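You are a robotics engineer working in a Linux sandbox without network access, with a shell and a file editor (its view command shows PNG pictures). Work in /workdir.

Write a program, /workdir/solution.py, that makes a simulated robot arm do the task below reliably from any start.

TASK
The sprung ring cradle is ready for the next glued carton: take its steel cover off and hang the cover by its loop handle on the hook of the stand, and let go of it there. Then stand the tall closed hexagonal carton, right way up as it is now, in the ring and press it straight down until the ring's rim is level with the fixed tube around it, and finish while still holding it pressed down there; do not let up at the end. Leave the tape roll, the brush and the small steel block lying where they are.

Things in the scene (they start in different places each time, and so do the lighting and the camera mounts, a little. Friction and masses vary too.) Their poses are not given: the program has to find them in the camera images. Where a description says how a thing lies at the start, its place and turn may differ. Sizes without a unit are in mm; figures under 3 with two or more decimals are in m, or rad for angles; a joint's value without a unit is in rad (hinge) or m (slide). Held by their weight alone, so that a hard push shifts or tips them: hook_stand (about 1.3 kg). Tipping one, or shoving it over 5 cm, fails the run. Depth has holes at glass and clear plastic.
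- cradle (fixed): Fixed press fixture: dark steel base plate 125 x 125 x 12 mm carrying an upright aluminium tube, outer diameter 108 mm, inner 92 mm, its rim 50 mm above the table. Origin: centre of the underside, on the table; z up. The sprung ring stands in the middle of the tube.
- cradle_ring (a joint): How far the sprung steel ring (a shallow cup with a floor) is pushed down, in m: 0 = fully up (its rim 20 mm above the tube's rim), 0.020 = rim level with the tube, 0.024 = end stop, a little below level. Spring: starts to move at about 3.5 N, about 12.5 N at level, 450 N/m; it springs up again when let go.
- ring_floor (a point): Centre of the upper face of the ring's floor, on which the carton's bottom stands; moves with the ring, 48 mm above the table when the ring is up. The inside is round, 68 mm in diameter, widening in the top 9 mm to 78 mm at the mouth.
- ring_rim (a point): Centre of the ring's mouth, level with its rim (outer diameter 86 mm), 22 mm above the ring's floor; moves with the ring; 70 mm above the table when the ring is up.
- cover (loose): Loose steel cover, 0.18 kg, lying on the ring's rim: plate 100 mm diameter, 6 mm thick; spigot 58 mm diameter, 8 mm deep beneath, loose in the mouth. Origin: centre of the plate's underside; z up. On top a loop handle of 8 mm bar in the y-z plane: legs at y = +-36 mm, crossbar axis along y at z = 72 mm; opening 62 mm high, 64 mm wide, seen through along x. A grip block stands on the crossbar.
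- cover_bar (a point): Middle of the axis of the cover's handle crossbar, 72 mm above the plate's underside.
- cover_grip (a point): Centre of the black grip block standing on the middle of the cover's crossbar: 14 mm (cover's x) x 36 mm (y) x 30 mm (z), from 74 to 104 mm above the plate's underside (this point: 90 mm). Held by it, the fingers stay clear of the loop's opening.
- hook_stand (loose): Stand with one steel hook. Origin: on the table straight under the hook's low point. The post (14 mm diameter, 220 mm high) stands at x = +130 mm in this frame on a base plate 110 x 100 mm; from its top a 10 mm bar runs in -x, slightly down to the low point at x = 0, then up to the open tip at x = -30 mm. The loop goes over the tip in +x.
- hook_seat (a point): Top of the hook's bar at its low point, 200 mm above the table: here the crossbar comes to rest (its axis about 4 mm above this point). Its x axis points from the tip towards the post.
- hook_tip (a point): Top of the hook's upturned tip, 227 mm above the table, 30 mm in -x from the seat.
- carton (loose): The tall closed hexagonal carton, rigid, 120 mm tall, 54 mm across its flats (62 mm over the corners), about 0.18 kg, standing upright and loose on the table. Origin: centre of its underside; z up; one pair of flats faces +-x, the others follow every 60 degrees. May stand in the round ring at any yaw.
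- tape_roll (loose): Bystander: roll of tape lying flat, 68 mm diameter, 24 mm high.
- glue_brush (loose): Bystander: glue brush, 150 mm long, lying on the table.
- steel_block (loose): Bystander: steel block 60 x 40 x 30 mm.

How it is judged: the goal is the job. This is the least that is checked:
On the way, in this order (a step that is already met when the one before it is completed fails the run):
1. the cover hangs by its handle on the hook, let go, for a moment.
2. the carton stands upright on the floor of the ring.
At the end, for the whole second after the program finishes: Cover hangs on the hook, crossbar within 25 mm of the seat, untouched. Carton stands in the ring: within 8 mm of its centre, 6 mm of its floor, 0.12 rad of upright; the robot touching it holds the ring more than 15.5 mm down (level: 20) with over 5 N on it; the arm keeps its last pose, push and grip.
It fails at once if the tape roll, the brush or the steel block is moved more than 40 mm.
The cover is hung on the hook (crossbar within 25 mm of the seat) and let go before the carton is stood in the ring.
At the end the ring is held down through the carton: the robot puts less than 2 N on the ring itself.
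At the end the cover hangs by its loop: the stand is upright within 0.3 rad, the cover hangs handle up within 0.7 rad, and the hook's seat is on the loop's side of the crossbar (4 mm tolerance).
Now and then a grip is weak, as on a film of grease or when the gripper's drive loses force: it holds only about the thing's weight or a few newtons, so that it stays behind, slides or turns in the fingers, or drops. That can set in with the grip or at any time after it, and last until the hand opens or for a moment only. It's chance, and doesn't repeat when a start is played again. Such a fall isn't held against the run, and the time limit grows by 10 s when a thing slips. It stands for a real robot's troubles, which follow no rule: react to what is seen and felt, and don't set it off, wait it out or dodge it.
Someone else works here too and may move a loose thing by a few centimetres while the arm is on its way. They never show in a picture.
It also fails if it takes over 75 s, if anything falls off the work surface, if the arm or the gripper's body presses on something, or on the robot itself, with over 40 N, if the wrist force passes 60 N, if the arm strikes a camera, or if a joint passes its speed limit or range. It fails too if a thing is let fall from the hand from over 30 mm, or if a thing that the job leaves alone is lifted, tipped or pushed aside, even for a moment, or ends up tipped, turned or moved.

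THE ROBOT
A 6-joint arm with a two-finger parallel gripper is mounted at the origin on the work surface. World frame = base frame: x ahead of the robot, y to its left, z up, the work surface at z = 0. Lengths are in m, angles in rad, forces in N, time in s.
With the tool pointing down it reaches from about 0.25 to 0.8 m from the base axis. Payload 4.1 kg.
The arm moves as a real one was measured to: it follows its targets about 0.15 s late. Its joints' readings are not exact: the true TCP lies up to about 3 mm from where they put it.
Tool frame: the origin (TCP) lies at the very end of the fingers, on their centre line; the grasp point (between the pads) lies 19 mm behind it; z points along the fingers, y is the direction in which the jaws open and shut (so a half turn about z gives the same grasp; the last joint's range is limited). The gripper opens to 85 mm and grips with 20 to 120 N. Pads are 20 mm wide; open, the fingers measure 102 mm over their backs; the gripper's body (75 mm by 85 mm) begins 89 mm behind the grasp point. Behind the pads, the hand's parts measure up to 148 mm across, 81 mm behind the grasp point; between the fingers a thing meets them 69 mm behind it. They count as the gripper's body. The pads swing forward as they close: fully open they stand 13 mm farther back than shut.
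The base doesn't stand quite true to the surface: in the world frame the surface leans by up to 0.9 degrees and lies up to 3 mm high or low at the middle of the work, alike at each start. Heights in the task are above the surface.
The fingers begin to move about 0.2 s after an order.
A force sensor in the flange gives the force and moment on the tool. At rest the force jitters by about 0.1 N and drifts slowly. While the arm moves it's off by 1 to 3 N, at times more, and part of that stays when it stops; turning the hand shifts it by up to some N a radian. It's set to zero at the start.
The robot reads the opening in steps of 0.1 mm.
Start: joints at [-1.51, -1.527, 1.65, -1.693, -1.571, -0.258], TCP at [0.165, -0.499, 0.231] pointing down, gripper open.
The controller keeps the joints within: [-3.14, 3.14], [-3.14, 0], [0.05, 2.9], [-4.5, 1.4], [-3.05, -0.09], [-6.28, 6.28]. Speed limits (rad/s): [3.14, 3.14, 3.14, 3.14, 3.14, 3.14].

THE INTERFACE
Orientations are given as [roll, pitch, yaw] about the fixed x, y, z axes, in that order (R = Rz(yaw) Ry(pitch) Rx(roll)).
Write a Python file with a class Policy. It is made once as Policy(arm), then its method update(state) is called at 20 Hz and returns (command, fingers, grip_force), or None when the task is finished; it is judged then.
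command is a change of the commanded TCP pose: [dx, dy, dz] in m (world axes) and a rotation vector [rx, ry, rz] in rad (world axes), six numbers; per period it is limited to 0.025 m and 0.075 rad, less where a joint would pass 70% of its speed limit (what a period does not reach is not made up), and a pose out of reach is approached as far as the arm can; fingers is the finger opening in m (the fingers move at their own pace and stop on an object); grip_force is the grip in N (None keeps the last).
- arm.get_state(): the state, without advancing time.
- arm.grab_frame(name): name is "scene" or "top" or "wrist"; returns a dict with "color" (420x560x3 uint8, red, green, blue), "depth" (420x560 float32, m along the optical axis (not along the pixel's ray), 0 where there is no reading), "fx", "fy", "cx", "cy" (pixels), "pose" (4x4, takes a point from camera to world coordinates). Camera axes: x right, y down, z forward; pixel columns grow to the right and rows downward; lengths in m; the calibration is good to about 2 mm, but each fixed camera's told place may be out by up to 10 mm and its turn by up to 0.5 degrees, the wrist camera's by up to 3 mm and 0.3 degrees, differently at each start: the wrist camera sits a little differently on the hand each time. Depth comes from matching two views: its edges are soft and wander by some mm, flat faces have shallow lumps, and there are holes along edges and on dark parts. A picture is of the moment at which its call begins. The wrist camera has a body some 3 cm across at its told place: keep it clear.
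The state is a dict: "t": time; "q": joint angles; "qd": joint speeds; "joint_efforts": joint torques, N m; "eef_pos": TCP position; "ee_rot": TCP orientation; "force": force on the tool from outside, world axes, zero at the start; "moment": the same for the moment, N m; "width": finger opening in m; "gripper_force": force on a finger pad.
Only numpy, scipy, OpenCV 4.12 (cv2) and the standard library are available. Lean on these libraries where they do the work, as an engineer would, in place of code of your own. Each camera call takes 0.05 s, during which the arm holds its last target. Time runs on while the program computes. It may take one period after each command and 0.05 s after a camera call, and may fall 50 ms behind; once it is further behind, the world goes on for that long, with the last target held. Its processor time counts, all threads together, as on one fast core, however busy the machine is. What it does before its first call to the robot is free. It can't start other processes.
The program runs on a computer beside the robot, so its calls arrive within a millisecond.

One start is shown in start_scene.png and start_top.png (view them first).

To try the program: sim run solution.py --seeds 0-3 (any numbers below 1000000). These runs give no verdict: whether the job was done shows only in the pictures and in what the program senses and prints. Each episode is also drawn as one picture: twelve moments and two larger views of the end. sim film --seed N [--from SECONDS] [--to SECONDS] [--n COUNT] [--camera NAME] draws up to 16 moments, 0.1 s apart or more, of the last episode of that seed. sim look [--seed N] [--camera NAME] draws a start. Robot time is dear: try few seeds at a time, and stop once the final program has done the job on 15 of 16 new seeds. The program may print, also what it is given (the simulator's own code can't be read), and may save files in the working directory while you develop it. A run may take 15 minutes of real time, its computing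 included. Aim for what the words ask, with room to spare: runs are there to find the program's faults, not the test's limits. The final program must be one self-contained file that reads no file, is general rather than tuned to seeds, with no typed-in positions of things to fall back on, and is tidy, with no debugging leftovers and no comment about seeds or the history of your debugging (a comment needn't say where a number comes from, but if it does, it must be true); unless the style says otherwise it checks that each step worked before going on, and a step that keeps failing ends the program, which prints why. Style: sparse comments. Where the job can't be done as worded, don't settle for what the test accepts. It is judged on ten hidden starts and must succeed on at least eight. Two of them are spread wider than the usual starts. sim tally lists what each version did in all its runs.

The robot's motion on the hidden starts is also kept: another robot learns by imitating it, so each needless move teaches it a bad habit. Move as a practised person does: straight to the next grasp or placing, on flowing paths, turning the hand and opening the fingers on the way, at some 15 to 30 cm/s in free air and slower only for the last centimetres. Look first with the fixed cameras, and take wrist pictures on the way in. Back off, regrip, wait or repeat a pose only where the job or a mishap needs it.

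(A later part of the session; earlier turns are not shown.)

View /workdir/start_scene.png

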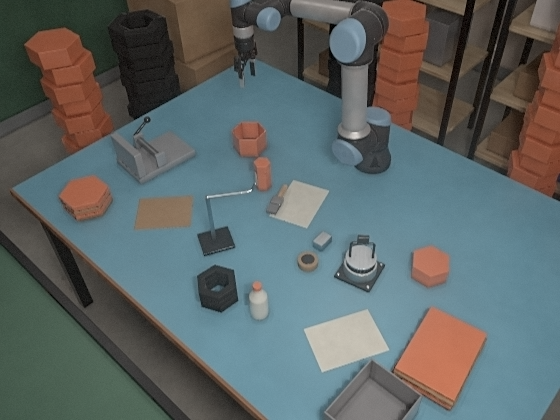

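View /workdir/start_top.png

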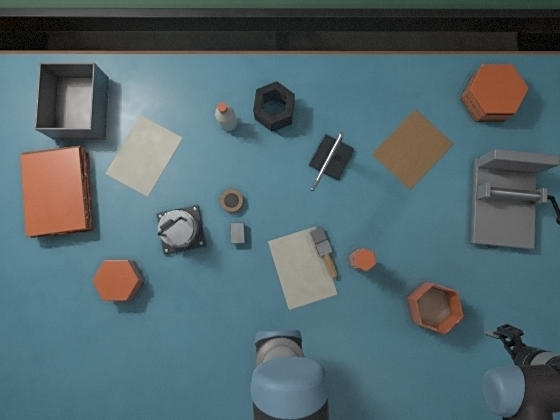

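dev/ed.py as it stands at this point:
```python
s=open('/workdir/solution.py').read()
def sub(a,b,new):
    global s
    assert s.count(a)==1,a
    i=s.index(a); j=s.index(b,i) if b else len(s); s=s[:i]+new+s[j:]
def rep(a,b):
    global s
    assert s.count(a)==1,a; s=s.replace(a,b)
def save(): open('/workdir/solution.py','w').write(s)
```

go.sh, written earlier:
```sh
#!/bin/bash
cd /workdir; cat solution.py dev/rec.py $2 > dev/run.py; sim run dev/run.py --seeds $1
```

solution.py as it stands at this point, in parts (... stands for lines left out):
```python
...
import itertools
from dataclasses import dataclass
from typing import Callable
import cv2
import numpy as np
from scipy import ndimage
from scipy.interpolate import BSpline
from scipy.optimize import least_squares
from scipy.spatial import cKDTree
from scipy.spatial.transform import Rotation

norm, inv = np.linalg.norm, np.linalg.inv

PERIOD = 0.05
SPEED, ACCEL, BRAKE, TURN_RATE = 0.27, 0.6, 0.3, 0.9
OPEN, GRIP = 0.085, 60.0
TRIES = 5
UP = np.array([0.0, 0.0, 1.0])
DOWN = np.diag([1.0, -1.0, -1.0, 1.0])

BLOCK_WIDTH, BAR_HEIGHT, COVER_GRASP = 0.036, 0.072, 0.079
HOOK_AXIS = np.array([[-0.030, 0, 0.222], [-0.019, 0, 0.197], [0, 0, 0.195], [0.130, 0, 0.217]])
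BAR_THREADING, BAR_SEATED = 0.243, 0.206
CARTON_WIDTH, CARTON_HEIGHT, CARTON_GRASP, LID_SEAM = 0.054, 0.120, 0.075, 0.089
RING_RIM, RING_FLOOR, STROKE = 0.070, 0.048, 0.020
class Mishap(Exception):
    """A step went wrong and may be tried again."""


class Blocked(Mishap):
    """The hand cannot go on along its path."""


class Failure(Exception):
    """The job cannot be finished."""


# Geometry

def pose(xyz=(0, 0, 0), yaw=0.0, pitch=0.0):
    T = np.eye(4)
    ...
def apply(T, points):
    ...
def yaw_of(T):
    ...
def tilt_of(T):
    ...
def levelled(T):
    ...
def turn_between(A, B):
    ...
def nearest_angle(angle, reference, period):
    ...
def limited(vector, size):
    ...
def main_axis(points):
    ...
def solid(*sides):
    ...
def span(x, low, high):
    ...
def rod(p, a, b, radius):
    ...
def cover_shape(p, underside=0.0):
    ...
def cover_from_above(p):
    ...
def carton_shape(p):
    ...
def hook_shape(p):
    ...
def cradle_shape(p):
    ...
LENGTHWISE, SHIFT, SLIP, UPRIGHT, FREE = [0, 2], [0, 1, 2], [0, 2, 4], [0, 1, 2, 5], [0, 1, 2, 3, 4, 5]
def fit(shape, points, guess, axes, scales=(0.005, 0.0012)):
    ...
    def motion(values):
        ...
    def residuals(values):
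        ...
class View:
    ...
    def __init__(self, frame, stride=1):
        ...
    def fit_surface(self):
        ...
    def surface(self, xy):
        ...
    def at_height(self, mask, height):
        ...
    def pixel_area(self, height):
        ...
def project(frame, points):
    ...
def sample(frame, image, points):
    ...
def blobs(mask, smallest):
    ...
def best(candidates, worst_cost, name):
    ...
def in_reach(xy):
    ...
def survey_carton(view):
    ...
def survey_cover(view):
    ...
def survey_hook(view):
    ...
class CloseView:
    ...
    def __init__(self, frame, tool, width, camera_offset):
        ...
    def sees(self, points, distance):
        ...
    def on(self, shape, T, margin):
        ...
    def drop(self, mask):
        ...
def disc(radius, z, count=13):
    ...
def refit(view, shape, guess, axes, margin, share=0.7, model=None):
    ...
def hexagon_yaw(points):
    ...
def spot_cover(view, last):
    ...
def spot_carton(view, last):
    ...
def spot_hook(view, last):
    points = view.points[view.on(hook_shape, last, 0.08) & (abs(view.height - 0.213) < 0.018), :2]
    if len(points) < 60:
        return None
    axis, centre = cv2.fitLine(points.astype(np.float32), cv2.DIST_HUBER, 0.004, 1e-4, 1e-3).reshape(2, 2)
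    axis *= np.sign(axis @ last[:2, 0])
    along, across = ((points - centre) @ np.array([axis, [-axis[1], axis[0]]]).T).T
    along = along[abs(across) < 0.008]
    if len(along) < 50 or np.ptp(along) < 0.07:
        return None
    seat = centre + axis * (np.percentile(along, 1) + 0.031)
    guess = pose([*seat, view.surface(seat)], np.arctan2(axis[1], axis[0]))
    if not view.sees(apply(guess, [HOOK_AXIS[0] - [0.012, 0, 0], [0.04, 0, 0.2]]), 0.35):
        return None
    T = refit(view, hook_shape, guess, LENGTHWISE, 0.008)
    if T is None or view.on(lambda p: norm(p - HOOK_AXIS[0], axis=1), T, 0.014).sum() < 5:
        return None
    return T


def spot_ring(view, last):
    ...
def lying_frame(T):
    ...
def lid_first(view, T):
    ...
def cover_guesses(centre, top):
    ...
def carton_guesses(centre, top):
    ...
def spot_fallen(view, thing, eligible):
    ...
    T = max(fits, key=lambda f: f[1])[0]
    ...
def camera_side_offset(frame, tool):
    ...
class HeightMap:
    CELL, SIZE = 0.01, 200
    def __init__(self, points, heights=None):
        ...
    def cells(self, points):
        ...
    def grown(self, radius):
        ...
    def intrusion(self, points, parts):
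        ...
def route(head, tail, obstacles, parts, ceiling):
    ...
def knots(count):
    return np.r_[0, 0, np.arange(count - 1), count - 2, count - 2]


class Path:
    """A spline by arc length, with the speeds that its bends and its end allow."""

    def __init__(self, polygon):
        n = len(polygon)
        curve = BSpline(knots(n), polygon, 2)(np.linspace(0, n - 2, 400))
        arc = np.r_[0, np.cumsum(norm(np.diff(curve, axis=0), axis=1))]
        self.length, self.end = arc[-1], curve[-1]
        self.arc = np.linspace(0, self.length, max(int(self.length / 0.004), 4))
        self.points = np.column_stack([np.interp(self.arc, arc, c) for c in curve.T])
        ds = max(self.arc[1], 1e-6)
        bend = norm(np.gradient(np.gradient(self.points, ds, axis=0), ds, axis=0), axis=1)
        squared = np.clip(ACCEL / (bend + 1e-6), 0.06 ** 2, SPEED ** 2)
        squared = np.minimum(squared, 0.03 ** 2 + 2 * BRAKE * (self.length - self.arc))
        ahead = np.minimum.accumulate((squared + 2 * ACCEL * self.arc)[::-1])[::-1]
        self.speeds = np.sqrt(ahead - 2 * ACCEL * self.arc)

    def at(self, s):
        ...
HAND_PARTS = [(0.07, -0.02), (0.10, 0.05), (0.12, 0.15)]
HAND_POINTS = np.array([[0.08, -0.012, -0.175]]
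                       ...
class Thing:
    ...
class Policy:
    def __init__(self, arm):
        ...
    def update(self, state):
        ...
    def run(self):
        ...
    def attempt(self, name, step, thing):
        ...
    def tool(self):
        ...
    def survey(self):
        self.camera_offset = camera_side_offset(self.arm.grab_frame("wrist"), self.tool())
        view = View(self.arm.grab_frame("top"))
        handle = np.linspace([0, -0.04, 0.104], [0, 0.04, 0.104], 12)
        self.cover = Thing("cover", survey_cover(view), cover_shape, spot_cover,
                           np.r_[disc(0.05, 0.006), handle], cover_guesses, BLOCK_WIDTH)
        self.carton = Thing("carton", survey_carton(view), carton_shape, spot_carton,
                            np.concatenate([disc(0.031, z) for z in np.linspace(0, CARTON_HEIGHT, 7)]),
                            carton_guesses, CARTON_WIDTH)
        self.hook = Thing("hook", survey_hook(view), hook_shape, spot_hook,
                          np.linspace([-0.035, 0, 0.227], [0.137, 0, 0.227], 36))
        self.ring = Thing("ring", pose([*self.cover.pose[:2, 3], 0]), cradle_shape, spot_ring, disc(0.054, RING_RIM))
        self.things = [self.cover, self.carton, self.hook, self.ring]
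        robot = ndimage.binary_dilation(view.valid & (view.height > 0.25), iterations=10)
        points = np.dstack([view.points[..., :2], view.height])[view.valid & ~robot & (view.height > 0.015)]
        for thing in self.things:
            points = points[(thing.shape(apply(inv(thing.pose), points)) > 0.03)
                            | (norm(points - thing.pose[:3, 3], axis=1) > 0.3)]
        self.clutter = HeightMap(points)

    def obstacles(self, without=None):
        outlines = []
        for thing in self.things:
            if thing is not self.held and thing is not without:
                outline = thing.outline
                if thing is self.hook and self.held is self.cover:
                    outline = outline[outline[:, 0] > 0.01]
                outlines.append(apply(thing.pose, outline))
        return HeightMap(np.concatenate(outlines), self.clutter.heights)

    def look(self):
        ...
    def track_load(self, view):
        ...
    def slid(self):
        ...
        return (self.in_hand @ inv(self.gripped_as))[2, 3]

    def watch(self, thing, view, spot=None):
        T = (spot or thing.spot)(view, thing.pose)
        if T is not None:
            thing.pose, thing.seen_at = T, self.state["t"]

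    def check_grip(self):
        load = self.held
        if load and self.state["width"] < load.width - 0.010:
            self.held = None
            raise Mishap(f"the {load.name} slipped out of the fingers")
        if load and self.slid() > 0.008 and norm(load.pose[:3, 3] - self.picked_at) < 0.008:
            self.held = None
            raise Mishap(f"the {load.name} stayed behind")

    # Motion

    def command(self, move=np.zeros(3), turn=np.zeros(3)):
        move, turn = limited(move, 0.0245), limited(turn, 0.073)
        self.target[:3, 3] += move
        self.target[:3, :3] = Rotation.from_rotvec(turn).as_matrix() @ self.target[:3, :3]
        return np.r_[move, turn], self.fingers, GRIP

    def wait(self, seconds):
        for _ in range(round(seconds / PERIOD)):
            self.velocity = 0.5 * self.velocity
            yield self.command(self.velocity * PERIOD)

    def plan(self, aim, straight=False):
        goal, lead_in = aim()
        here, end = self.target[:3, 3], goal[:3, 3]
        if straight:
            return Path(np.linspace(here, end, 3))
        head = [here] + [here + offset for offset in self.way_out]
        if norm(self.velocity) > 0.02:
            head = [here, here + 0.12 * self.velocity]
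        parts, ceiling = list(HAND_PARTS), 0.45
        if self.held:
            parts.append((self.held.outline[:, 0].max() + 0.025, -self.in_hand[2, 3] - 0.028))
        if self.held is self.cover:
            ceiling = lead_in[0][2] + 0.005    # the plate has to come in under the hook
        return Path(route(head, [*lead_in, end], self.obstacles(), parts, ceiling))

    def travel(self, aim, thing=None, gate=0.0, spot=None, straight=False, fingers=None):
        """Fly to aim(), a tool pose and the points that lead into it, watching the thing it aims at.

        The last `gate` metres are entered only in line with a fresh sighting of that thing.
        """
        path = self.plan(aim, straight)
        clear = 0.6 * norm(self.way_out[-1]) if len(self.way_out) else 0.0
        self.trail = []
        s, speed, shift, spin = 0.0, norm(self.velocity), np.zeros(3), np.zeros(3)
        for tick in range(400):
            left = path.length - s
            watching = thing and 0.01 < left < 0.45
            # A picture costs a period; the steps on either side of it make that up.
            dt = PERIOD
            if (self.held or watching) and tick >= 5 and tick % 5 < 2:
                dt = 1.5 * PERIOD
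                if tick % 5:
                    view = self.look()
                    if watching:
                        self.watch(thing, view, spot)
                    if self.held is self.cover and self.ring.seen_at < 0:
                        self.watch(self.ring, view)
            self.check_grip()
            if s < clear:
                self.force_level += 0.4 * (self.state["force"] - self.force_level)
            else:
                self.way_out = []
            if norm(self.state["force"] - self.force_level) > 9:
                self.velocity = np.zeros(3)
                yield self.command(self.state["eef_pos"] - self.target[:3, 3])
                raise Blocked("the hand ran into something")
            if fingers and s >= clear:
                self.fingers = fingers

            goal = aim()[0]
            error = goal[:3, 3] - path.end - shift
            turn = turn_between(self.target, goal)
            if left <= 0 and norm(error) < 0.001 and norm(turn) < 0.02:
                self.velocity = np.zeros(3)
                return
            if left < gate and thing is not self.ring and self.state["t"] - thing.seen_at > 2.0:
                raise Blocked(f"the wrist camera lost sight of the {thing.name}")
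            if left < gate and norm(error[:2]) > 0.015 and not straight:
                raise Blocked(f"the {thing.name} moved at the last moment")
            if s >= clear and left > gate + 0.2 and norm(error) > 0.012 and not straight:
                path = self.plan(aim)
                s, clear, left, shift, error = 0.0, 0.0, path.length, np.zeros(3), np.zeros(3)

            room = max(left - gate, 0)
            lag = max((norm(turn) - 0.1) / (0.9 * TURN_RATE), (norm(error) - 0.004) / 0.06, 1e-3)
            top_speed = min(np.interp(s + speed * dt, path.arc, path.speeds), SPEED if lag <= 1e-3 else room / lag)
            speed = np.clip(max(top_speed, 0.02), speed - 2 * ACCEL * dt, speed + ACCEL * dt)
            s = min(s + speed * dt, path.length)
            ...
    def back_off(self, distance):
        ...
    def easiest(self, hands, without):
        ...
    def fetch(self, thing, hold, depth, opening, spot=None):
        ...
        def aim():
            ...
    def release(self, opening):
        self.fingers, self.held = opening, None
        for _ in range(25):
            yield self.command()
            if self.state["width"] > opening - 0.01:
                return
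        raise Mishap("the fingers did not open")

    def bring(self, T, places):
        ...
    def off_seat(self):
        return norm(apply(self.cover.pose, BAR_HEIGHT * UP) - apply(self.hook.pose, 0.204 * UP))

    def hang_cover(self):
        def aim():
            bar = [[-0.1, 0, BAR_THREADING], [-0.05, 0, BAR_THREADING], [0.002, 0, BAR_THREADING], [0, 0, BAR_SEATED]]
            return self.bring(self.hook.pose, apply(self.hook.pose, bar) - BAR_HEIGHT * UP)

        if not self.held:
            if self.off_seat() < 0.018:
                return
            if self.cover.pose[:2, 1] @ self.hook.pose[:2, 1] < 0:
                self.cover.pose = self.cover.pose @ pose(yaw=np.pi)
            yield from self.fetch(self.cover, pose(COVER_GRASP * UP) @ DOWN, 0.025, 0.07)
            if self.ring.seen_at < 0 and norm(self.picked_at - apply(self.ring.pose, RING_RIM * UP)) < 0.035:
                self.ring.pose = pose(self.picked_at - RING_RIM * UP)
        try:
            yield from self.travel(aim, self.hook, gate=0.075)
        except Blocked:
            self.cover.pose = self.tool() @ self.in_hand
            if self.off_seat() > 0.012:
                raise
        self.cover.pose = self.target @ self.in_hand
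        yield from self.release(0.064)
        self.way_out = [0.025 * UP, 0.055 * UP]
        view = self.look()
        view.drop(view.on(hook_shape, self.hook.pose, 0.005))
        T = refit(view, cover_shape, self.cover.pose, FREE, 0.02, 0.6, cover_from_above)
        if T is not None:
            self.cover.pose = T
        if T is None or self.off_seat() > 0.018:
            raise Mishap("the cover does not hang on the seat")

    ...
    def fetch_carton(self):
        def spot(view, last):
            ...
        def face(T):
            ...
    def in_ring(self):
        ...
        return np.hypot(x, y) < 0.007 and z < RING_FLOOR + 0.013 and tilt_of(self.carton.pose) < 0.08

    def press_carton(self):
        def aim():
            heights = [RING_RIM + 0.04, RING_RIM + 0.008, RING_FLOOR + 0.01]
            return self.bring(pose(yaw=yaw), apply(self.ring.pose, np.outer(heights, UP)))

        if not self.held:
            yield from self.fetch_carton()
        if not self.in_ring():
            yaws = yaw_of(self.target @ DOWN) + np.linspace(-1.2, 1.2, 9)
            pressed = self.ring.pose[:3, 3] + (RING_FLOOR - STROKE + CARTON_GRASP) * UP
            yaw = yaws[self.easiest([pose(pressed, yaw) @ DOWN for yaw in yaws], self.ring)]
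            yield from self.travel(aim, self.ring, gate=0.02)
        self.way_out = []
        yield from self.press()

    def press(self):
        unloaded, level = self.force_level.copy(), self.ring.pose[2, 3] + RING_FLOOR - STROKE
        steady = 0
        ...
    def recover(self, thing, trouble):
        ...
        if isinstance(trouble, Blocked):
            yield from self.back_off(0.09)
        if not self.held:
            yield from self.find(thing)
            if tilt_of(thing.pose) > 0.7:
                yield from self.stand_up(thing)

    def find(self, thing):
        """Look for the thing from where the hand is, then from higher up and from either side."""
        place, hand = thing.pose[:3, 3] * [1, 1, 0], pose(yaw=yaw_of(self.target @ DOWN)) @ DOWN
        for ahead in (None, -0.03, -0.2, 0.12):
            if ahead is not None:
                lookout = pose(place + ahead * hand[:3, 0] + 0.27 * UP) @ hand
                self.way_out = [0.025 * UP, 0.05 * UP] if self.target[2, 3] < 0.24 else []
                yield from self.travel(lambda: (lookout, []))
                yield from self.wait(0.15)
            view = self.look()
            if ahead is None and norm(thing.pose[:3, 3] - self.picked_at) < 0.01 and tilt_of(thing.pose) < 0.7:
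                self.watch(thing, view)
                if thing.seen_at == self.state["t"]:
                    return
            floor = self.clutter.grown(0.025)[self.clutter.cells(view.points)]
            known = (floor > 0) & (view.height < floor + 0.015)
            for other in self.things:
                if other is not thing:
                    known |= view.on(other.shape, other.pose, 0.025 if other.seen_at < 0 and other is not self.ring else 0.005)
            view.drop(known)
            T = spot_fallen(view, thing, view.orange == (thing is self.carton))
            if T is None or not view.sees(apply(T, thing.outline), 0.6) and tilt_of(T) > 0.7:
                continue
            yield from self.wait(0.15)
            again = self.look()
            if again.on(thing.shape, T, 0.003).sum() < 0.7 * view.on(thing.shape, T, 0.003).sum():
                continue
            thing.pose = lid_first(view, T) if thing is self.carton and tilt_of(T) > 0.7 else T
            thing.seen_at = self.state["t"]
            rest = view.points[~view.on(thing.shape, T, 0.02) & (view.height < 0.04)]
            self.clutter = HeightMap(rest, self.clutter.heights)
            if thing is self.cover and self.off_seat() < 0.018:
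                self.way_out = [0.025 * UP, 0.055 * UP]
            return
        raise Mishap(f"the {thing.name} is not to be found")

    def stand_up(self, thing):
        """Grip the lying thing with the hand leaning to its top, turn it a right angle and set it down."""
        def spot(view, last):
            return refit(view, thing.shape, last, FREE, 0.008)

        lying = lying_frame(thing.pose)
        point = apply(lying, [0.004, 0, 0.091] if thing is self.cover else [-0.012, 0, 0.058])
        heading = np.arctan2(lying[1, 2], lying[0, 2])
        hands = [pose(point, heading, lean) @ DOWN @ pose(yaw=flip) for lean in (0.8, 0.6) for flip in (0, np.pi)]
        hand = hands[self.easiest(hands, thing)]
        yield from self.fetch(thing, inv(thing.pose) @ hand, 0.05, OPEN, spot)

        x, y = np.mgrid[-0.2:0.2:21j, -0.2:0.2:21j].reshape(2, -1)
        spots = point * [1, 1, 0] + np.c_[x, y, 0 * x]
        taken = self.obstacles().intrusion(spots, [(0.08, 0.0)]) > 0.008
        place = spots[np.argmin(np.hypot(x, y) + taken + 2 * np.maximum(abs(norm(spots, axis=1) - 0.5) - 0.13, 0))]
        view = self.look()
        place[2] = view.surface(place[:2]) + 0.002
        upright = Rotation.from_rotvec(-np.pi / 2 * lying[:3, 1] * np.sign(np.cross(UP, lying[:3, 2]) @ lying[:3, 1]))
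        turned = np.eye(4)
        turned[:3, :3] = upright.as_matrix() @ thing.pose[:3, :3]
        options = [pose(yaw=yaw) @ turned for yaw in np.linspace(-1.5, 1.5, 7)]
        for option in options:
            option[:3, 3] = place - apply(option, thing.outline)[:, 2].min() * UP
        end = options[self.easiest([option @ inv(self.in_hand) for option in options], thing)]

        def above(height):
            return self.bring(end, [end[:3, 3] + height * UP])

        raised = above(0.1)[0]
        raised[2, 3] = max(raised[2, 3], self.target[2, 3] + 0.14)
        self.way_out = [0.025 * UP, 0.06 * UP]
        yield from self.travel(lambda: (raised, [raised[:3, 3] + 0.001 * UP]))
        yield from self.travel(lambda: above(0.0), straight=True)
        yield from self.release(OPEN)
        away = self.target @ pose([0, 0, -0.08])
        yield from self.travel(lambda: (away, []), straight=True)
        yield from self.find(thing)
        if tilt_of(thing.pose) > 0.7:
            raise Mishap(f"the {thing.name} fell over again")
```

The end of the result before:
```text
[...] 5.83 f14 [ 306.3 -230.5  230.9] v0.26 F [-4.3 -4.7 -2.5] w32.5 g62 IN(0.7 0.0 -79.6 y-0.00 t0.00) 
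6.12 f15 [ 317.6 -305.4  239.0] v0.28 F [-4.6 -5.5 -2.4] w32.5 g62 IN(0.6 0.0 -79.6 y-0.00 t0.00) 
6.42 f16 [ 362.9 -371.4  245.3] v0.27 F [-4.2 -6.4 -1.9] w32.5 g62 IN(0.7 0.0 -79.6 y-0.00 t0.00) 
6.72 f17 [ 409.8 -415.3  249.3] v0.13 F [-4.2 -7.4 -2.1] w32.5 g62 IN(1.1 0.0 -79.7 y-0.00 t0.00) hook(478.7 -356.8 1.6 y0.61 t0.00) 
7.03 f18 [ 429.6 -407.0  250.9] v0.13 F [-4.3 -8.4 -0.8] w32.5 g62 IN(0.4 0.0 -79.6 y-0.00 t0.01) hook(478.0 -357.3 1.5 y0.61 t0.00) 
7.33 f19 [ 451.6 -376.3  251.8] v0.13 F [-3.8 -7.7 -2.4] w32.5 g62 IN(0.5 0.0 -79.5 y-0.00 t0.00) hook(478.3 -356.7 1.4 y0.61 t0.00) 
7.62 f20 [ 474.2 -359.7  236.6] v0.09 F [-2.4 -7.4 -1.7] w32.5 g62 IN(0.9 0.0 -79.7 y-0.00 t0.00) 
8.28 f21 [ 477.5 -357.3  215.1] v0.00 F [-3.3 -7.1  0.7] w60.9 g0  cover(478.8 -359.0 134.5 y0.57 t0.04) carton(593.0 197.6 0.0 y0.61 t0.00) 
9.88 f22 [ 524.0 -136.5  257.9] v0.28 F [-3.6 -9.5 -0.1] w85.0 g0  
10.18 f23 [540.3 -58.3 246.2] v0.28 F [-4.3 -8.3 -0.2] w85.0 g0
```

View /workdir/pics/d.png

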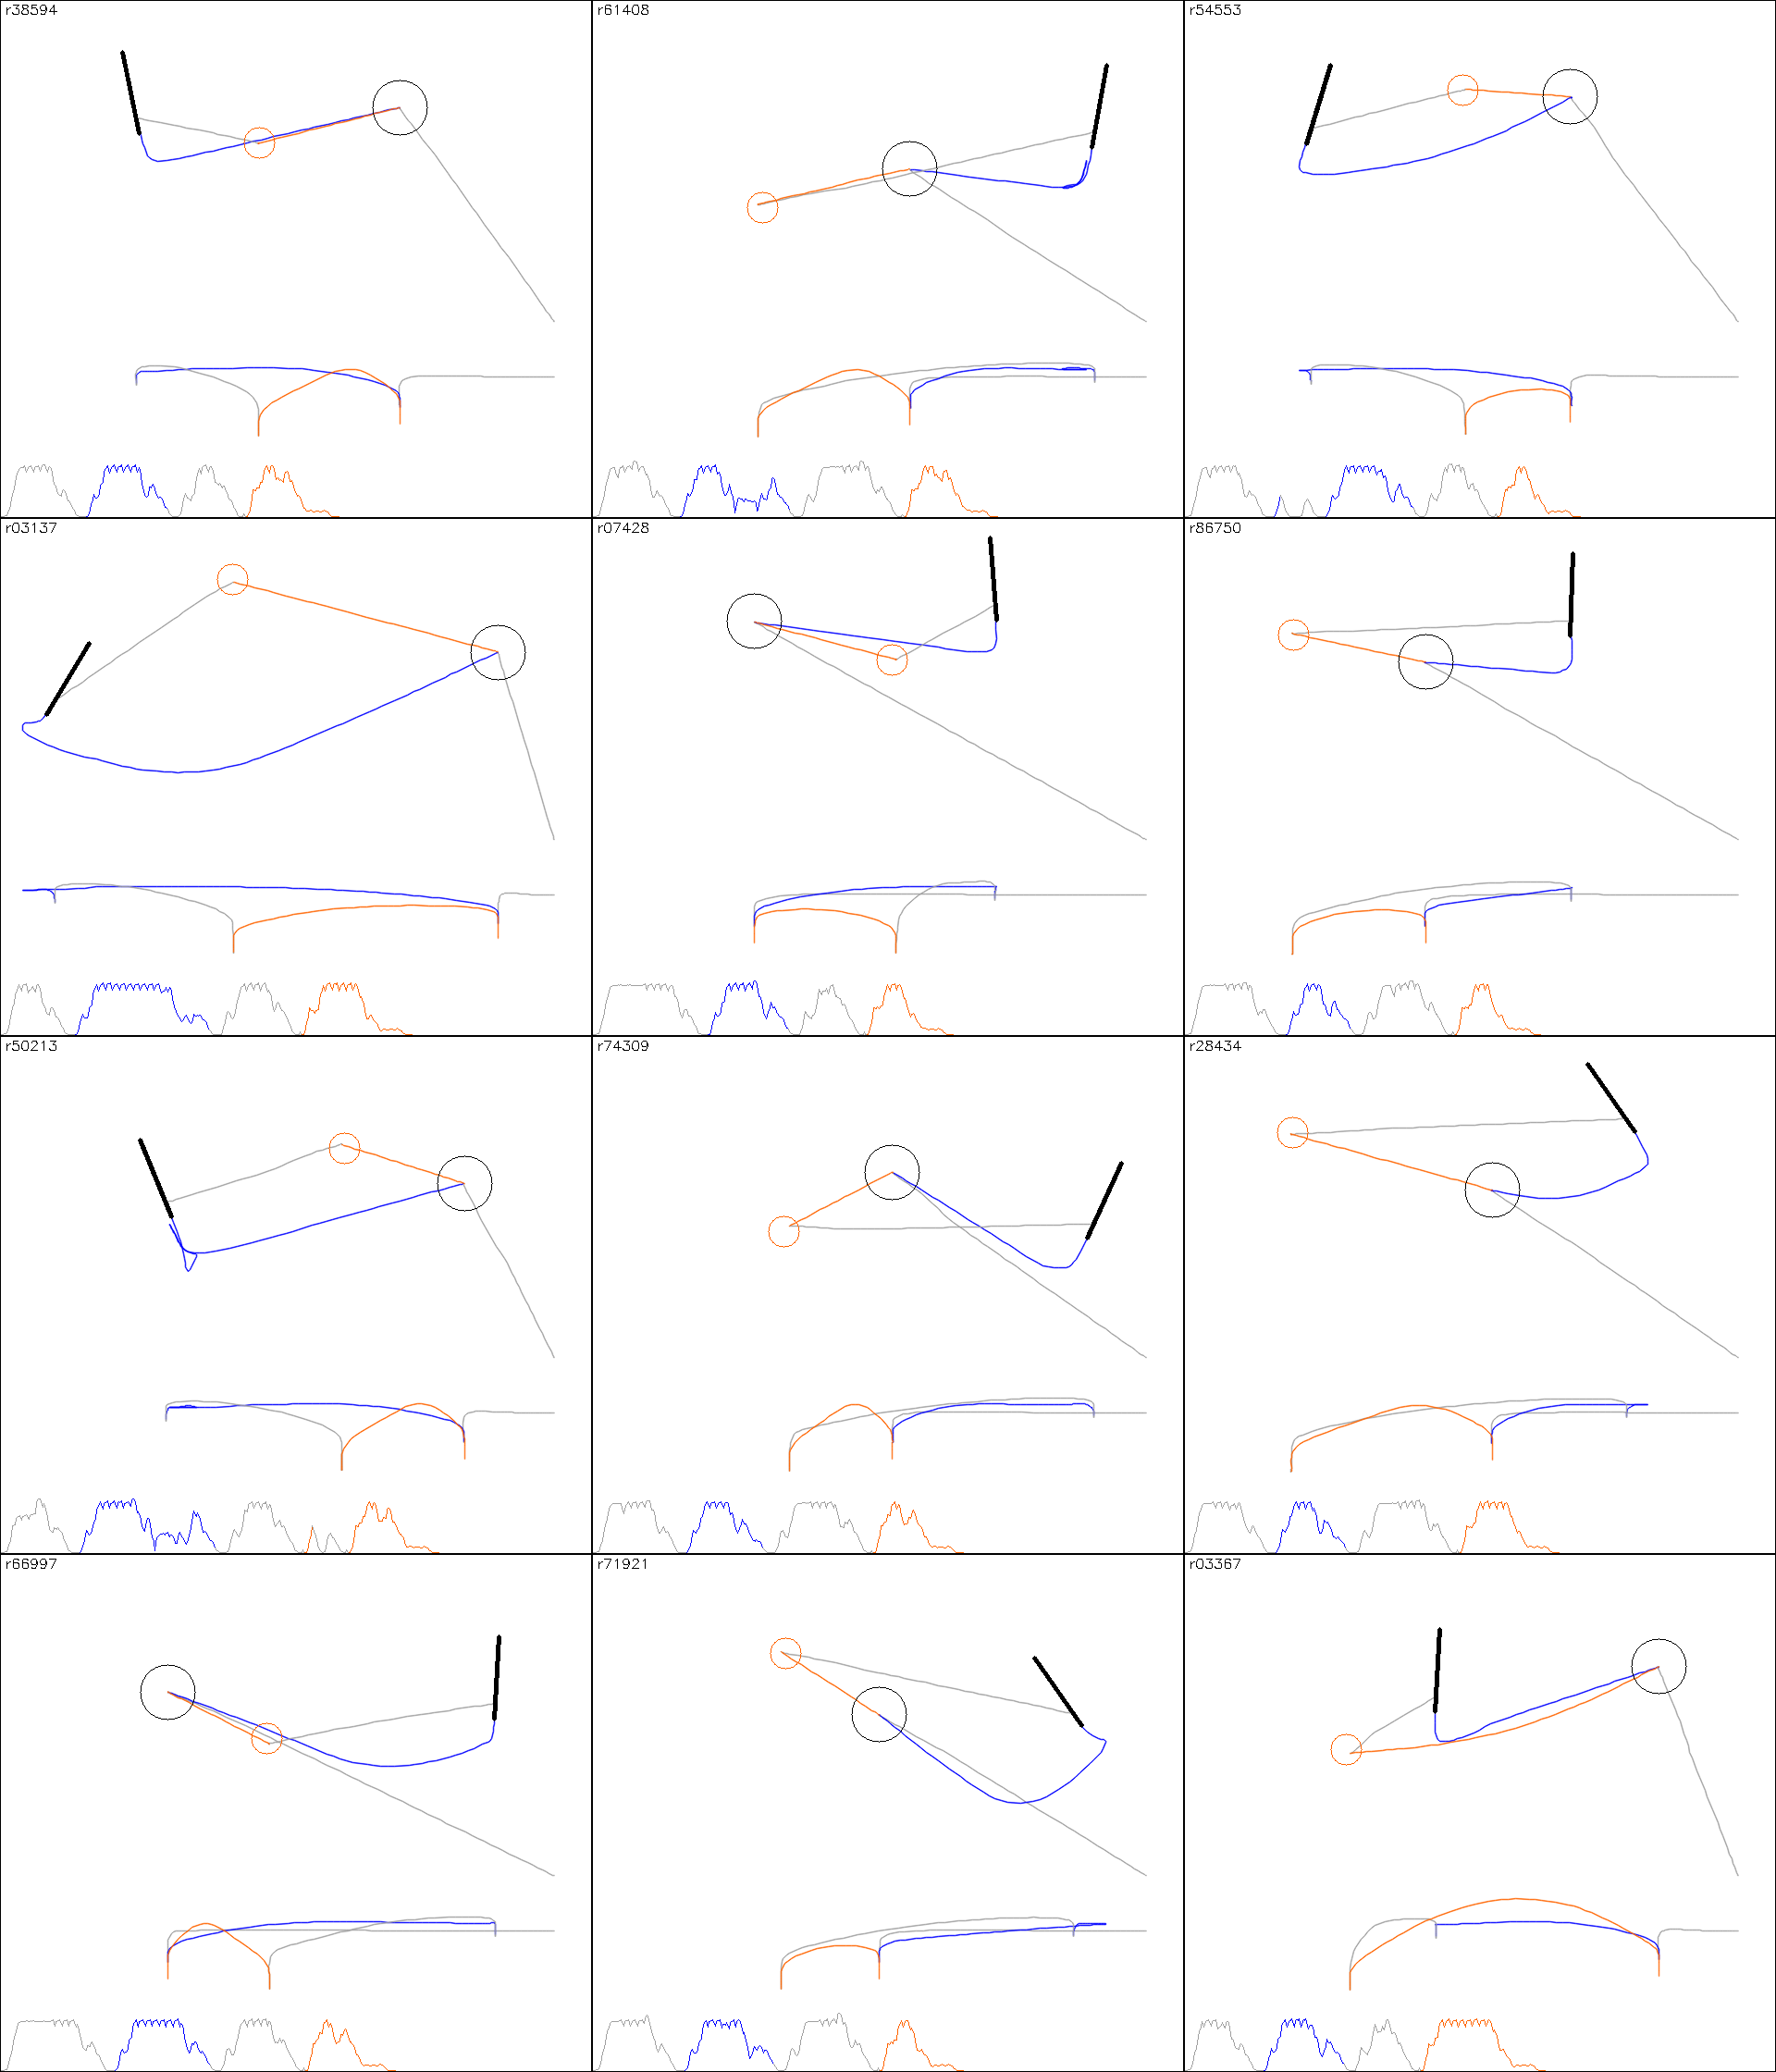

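```bash
cd /workdir/dev; python3 - <<'E'
from ed import *
rep('TRIES = 5','TRIES = 6')
rep('''class Failure(''','''class Slipping(Mishap):
    """The load is still in the hand, but not held firmly."""


class Failure(''')
sub('''        for thing in self.things:
            points = points[''','        self.clutter = HeightMap(points)','''        points = points[(norm(points[:, :2] - self.carton.pose[:2, 3], axis=1) > 0.055)
                        & (norm(points[:, :2] - self.ring.pose[:2, 3], axis=1) > 0.08)
                        & (hook_shape(apply(inv(self.hook.pose), points)) > 0.04)]
''')
rep('outline[outline[:, 0] > 0.01]','outline[outline[:, 0] > 0.02]')
rep('np.r_[disc(0.05, 0.006), handle]','np.r_[disc(0.05, 0.003), disc(0.029, -0.008), handle]')
rep('len(along) < 50 or np.ptp(along) < 0.07','len(along) < 50 or np.ptp(along) < 0.05')
rep('[0.04, 0, 0.2]]), 0.35)','[0.02, 0, 0.2]]), 0.35)')
rep('''    def __init__(self, polygon):
''','''    def __init__(self, polygon, careful):
''')
rep('''        ahead = np.minimum.acc''','''        squared[self.length - self.arc < careful] = np.minimum(squared, 0.12 ** 2)[self.length - self.arc < careful]
        ahead = np.minimum.acc''')
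rep('''        squared[self.length - self.arc < careful] = np.minimum(squared, 0.12 ** 2)[self.length - self.arc < careful]
''','')
rep('''        squared = np.clip(ACCEL / (bend + 1e-6), 0.06 ** 2, SPEED ** 2)
        squared = np.minimum(squared, 0.03 ** 2 + 2 * BRAKE * (self.length - self.arc))
''','''        left = self.length - self.arc
        squared = np.clip(ACCEL / (bend + 1e-6), 0.06 ** 2, np.where(left < careful, NEAR_SPEED, SPEED) ** 2)
        squared = np.minimum(squared, 0.03 ** 2 + 2 * BRAKE * left)
''')
rep('SPEED, ACCEL, BRAKE, TURN_RATE = 0.27, 0.6','SPEED, NEAR_SPEED, ACCEL, BRAKE, TURN_RATE = 0.27, 0.13, 0.6')
rep('def plan(self, aim, straight=False):','def plan(self, aim, gate, straight=False):')
rep('Path(np.linspace(here, end, 3))','Path(np.linspace(here, end, 3), gate)')
rep('parts, ceiling))\n','parts, ceiling), 1.6 * gate)\n')
rep('''            ceiling = lead_in[0][2] + 0.005 ''','''            ceiling = max(here[2], lead_in[0][2] + 0.005) ''')
sub('    def check_grip(self):','    # Motion','''    def check_grip(self):
        load = self.held
        if load and self.state["width"] < load.width - 0.010:
            self.held = None
            raise Mishap(f"the {load.name} slipped out of the fingers")

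    def grip_is_weak(self):
        return self.held and (self.state["gripper_force"] < 0.25 * GRIP or self.slid() > 0.008)

    def check_contact(self):
        if norm(self.state["force"] - self.force_level) > 9:
            self.velocity = np.zeros(3)
            yield self.command(self.state["eef_pos"] - self.target[:3, 3])
            raise Blocked("the hand ran into something")

    def check_entry(self, thing, error):
        if thing is not self.ring and self.state["t"] - thing.seen_at > 2.0:
            raise Blocked(f"the wrist camera lost sight of the {thing.name}")
        if norm(error[:2]) > (0.028 if thing is self.hook else 0.016):
            raise Blocked(f"the {thing.name} moved at the last moment")

''')
sub('    def travel(self','            goal = aim()[0]','''    def travel(self, aim, thing=None, gate=0.0, spot=None, straight=False, fingers=None):
        """Fly to aim(), a tool pose and the points that lead into it, watching the thing it aims at.

        The last `gate` metres are entered only in line with a fresh sighting of that thing.
        """
        path = self.plan(aim, gate, straight)
        clear = 0.6 * norm(self.way_out[-1]) if len(self.way_out) else 0.0
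        self.trail = []
        s, speed, shift, spin = 0.0, norm(self.velocity), np.zeros(3), np.zeros(3)
        picture = 6
        for tick in range(400):
            left = path.length - s
            watching = thing and 0.01 < left < 0.45
            if tick < picture and not (self.held or watching):
                picture = tick + 2
            # A picture costs a period; the steps on either side of it make that up.
            dt = 1.5 * PERIOD if tick >= picture - 1 else PERIOD
            if tick == picture:
                picture += 3 if watching and 0.6 * gate < left < gate + 0.1 else 5
                view = self.look()
                if watching:
                    self.watch(thing, view, spot)
                if self.held is self.cover and self.ring.seen_at < 0:
                    self.watch(self.ring, view)
            if s < clear:
                self.force_level += 0.4 * (self.state["force"] - self.force_level)
            else:
                self.way_out, self.fingers = [], fingers or self.fingers
            yield from self.check_contact()
            self.check_grip()
            if thing and left > gate + 0.06 and self.grip_is_weak():
                raise Slipping(f"the grip on the {self.held.name} is weak")

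''')
sub('''            if left < gate and thing is not self.ring''','''            if s >= clear and left > gate + 0.2''','''            if left < gate:
                self.check_entry(thing, error)
''')
rep('path = self.plan(aim)\n','path = self.plan(aim, gate)\n')
rep('''        if not self.held:
            self.fingers = OPEN
        yield from self.wait(0.15)
        if not self.held:
            yield from self.release(OPEN)
        if isinstance(trouble, Blocked):
            yield from self.back_off(0.09)
''','''        if isinstance(trouble, Slipping):
            yield from self.put_down(thing)
        if not self.held:
            yield from self.release(OPEN)
        if isinstance(trouble, Blocked):
            yield from self.wait(0.1)
            yield from self.back_off(0.07)
''')
rep('''        for _ in range(25):
            yield self.command()
''','''        for _ in range(25):
            yield from self.wait(PERIOD)
''')
rep('''    def find(self, thing):''','''    def free_place(self, view, near):
        """The nearest bare spot of the surface."""
        x, y = np.mgrid[-0.2:0.2:21j, -0.2:0.2:21j].reshape(2, -1)
        spots = near * [1, 1, 0] + np.c_[x, y, 0 * x]
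        seen = HeightMap(np.c_[view.points[:, :2], view.height], self.obstacles().heights)
        taken = seen.intrusion(spots, [(0.075, 0.0)]) > 0
        awkward = np.maximum(abs(norm(spots, axis=1) - 0.5) - 0.14, 0)
        xy = spots[np.argmin(np.hypot(x, y) + taken + 2 * awkward), :2]
        return np.r_[xy, view.surface(xy) + 0.001]

    def put_down(self, thing):
        """Back where it was picked up if that is just below, or else on the nearest bare spot."""
        view = self.look()
        self.way_out = []
        upright = pose(yaw=yaw_of(thing.pose))
        below = norm(thing.pose[:2, 3] - self.picked_at[:2]) < 0.004
        if norm(thing.pose[:2, 3] - self.picked_at[:2]) < 0.05:
            place = self.picked_at
        else:
            place = self.free_place(view, self.target[:3, 3] + 0.1 * self.velocity) - thing.outline[:, 2].min() * UP
        if below:
            self.velocity = np.zeros(3)
        if not below or thing.pose[2, 3] - place[2] > 0.003:
            try:
                yield from self.travel(lambda: self.bring(upright, place + np.outer([0.04, 0.015, 0], UP)), straight=below)
            except Blocked:
                if (self.tool() @ self.in_hand)[2, 3] - place[2] > 0.015:
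                    raise
        self.picked_at, thing.pose, self.held = place, pose(place) @ upright, None

    def find(self, thing):''')
sub('''        x, y = np.mgrid[-0.2:0.2:21j, -0.2:0.2:21j].reshape(2, -1)
        spots = point''','        options = [pose(yaw','''        place = self.free_place(self.look(), point)
        turned = pose(yaw=heading, pitch=-np.pi / 2) @ pose(yaw=-heading) @ thing.pose
        turned[:3, 3] = 0
''')
rep('''            rest = view.points[~view.on(thing.shape, T, 0.02) & (view.height < 0.04)]
            self.clutter = HeightMap(rest, self.clutter.heights)
''','')
rep('''        yield from self.travel(lambda: (away, []), straight=True)
        yield from self.find(thing)
''','''        yield from self.travel(lambda: (away, []), straight=True)
        thing.pose = end
        yield from self.find(thing)
        self.way_out = [0.025 * UP, 0.06 * UP]
''')
save()
E
cat > drop.py <<'E'

def override(s, st, r):
    # let go of a load in mid-flight, once per thing
    s.done = getattr(s, "done", {})
    if s.held and s.held.name not in s.done and norm(s.held.pose[:2,3]-s.picked_at[:2]) > DIST:
        s.done[s.held.name] = st["t"]; print("inject", s.held.name, round(st["t"],2))
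    if any(st["t"] - t < 0.22 for t in s.done.values()):
        return r[0], st["width"] + 0.006, r[2]
    return r
DIST = 0.07
E
cd ..; dev/go.sh 11,16,20 | grep -v drawn; dev/go.sh 22-25 dev/drop.py
```

```text
seed 11: ran (17.12 s, 0.07 s of it while the program computed)
  peaks (forces smoothed over 0.04 s; joint_speed as a share of its limit): {'wrist_N': 10.44, 'joint_speed': 0.42}
  printed:
    dir /workdir/data/r61408
seed 16: ran (16.51 s, 0.06 s of it while the program computed)
  peaks (forces smoothed over 0.04 s; joint_speed as a share of its limit): {'wrist_N': 11.37, 'joint_speed': 0.33}; upsets: ['hook_stand was moved 20 mm at 6.4 s']
  printed:
    dir /workdir/data/r50213
seed 20: ran (17.23 s, 0.08 s of it while the program computed)
  peaks (forces smoothed over 0.04 s; joint_speed as a share of its limit): {'wrist_N': 10.82, 'joint_speed': 0.32}; upsets: ['hook_stand was moved 26 mm at 5.9 s']
  printed:
    dir /workdir/data/r71921
3 run
seed 22: stopped at 10.77 s: the force at the wrist passed 60 N (10.77 s, 0.3 s of it while the program computed)
  peaks (forces smoothed over 0.04 s; joint_speed as a share of its limit): {'wrist_N': 60.9, 'joint_speed': 0.53}
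  printed:
    dir /workdir/data/r53646
    inject cover 4.53
    5.1 s, hanging the cover: the cover slipped out of the fingers
    10.8 s, hanging the cover: the hand ran into something
seed 23: ran (36.13 s, 0.28 s of it while the program computed)
  peaks (forces smoothed over 0.04 s; joint_speed as a share of its limit): {'wrist_N': 14.15, 'joint_speed': 0.41}; upsets: ['hook_stand was moved 27 mm at 6.0 s']
  printed:
    dir /workdir/data/r47142
    inject cover 5.36
    5.7 s, hanging the cover: the grip on the cover is weak
    5.9 s, hanging the cover: the cover slipped out of the fingers
    inject carton 18.38
    19.1 s, pressing the carton: the carton slipped out of the fingers
seed 24: ran (34.57 s, 0.27 s of it while the program computed)
  peaks (forces smoothed over 0.04 s; joint_speed as a share of its limit): {'wrist_N': 15.26, 'joint_speed': 0.64}; upsets: ['hook_stand was moved 35 mm at 4.0 s']
  printed:
    dir /workdir/data/r29914
    inject cover 5.67
    6.0 s, hanging the cover: the grip on the cover is weak
    6.2 s, hanging the cover: the cover slipped out of the fingers
    inject carton 17.97
    18.3 s, pressing the carton: the grip on the carton is weak
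    18.6 s, pressing the carton: the carton slipped out of the fingers
seed 25: ran (24.44 s, 0.99 s of it while the program computed)
  peaks (forces smoothed over 0.04 s; joint_speed as a share of its limit): {'wrist_N': 20.08, 'joint_speed': 0.55}
  printed:
    dir /workdir/data/r47151
    inject cover 4.43
    4.7 s, hanging the cover: the grip on the cover is weak
    5.0 s, hanging the cover: the cover slipped out of the fingers
    11.2 s, hanging the cover: the fingers closed to 0 mm, not on the cover
    16.2 s, hanging the cover: the fingers closed to 28 mm, not on the cover
    19.7 s, hanging the cover: the fingers closed to 27 mm, not on the cover
    23.1 s, hanging the cover: the fingers closed to 27 mm, not on the cover
    Stopped at 23.1 s: hanging the cover failed 6 times, last because the fingers closed to 27 mm, not on the cover
seed 22 drawn, picture: /workdir/pics/film_49_22.png
seed 23 drawn, picture: /workdir/pics/film_49_23.png
seed 24 drawn, picture: /workdir/pics/film_49_24.png
seed 25 drawn, picture: /workdir/pics/film_49_25.png
4 run
```

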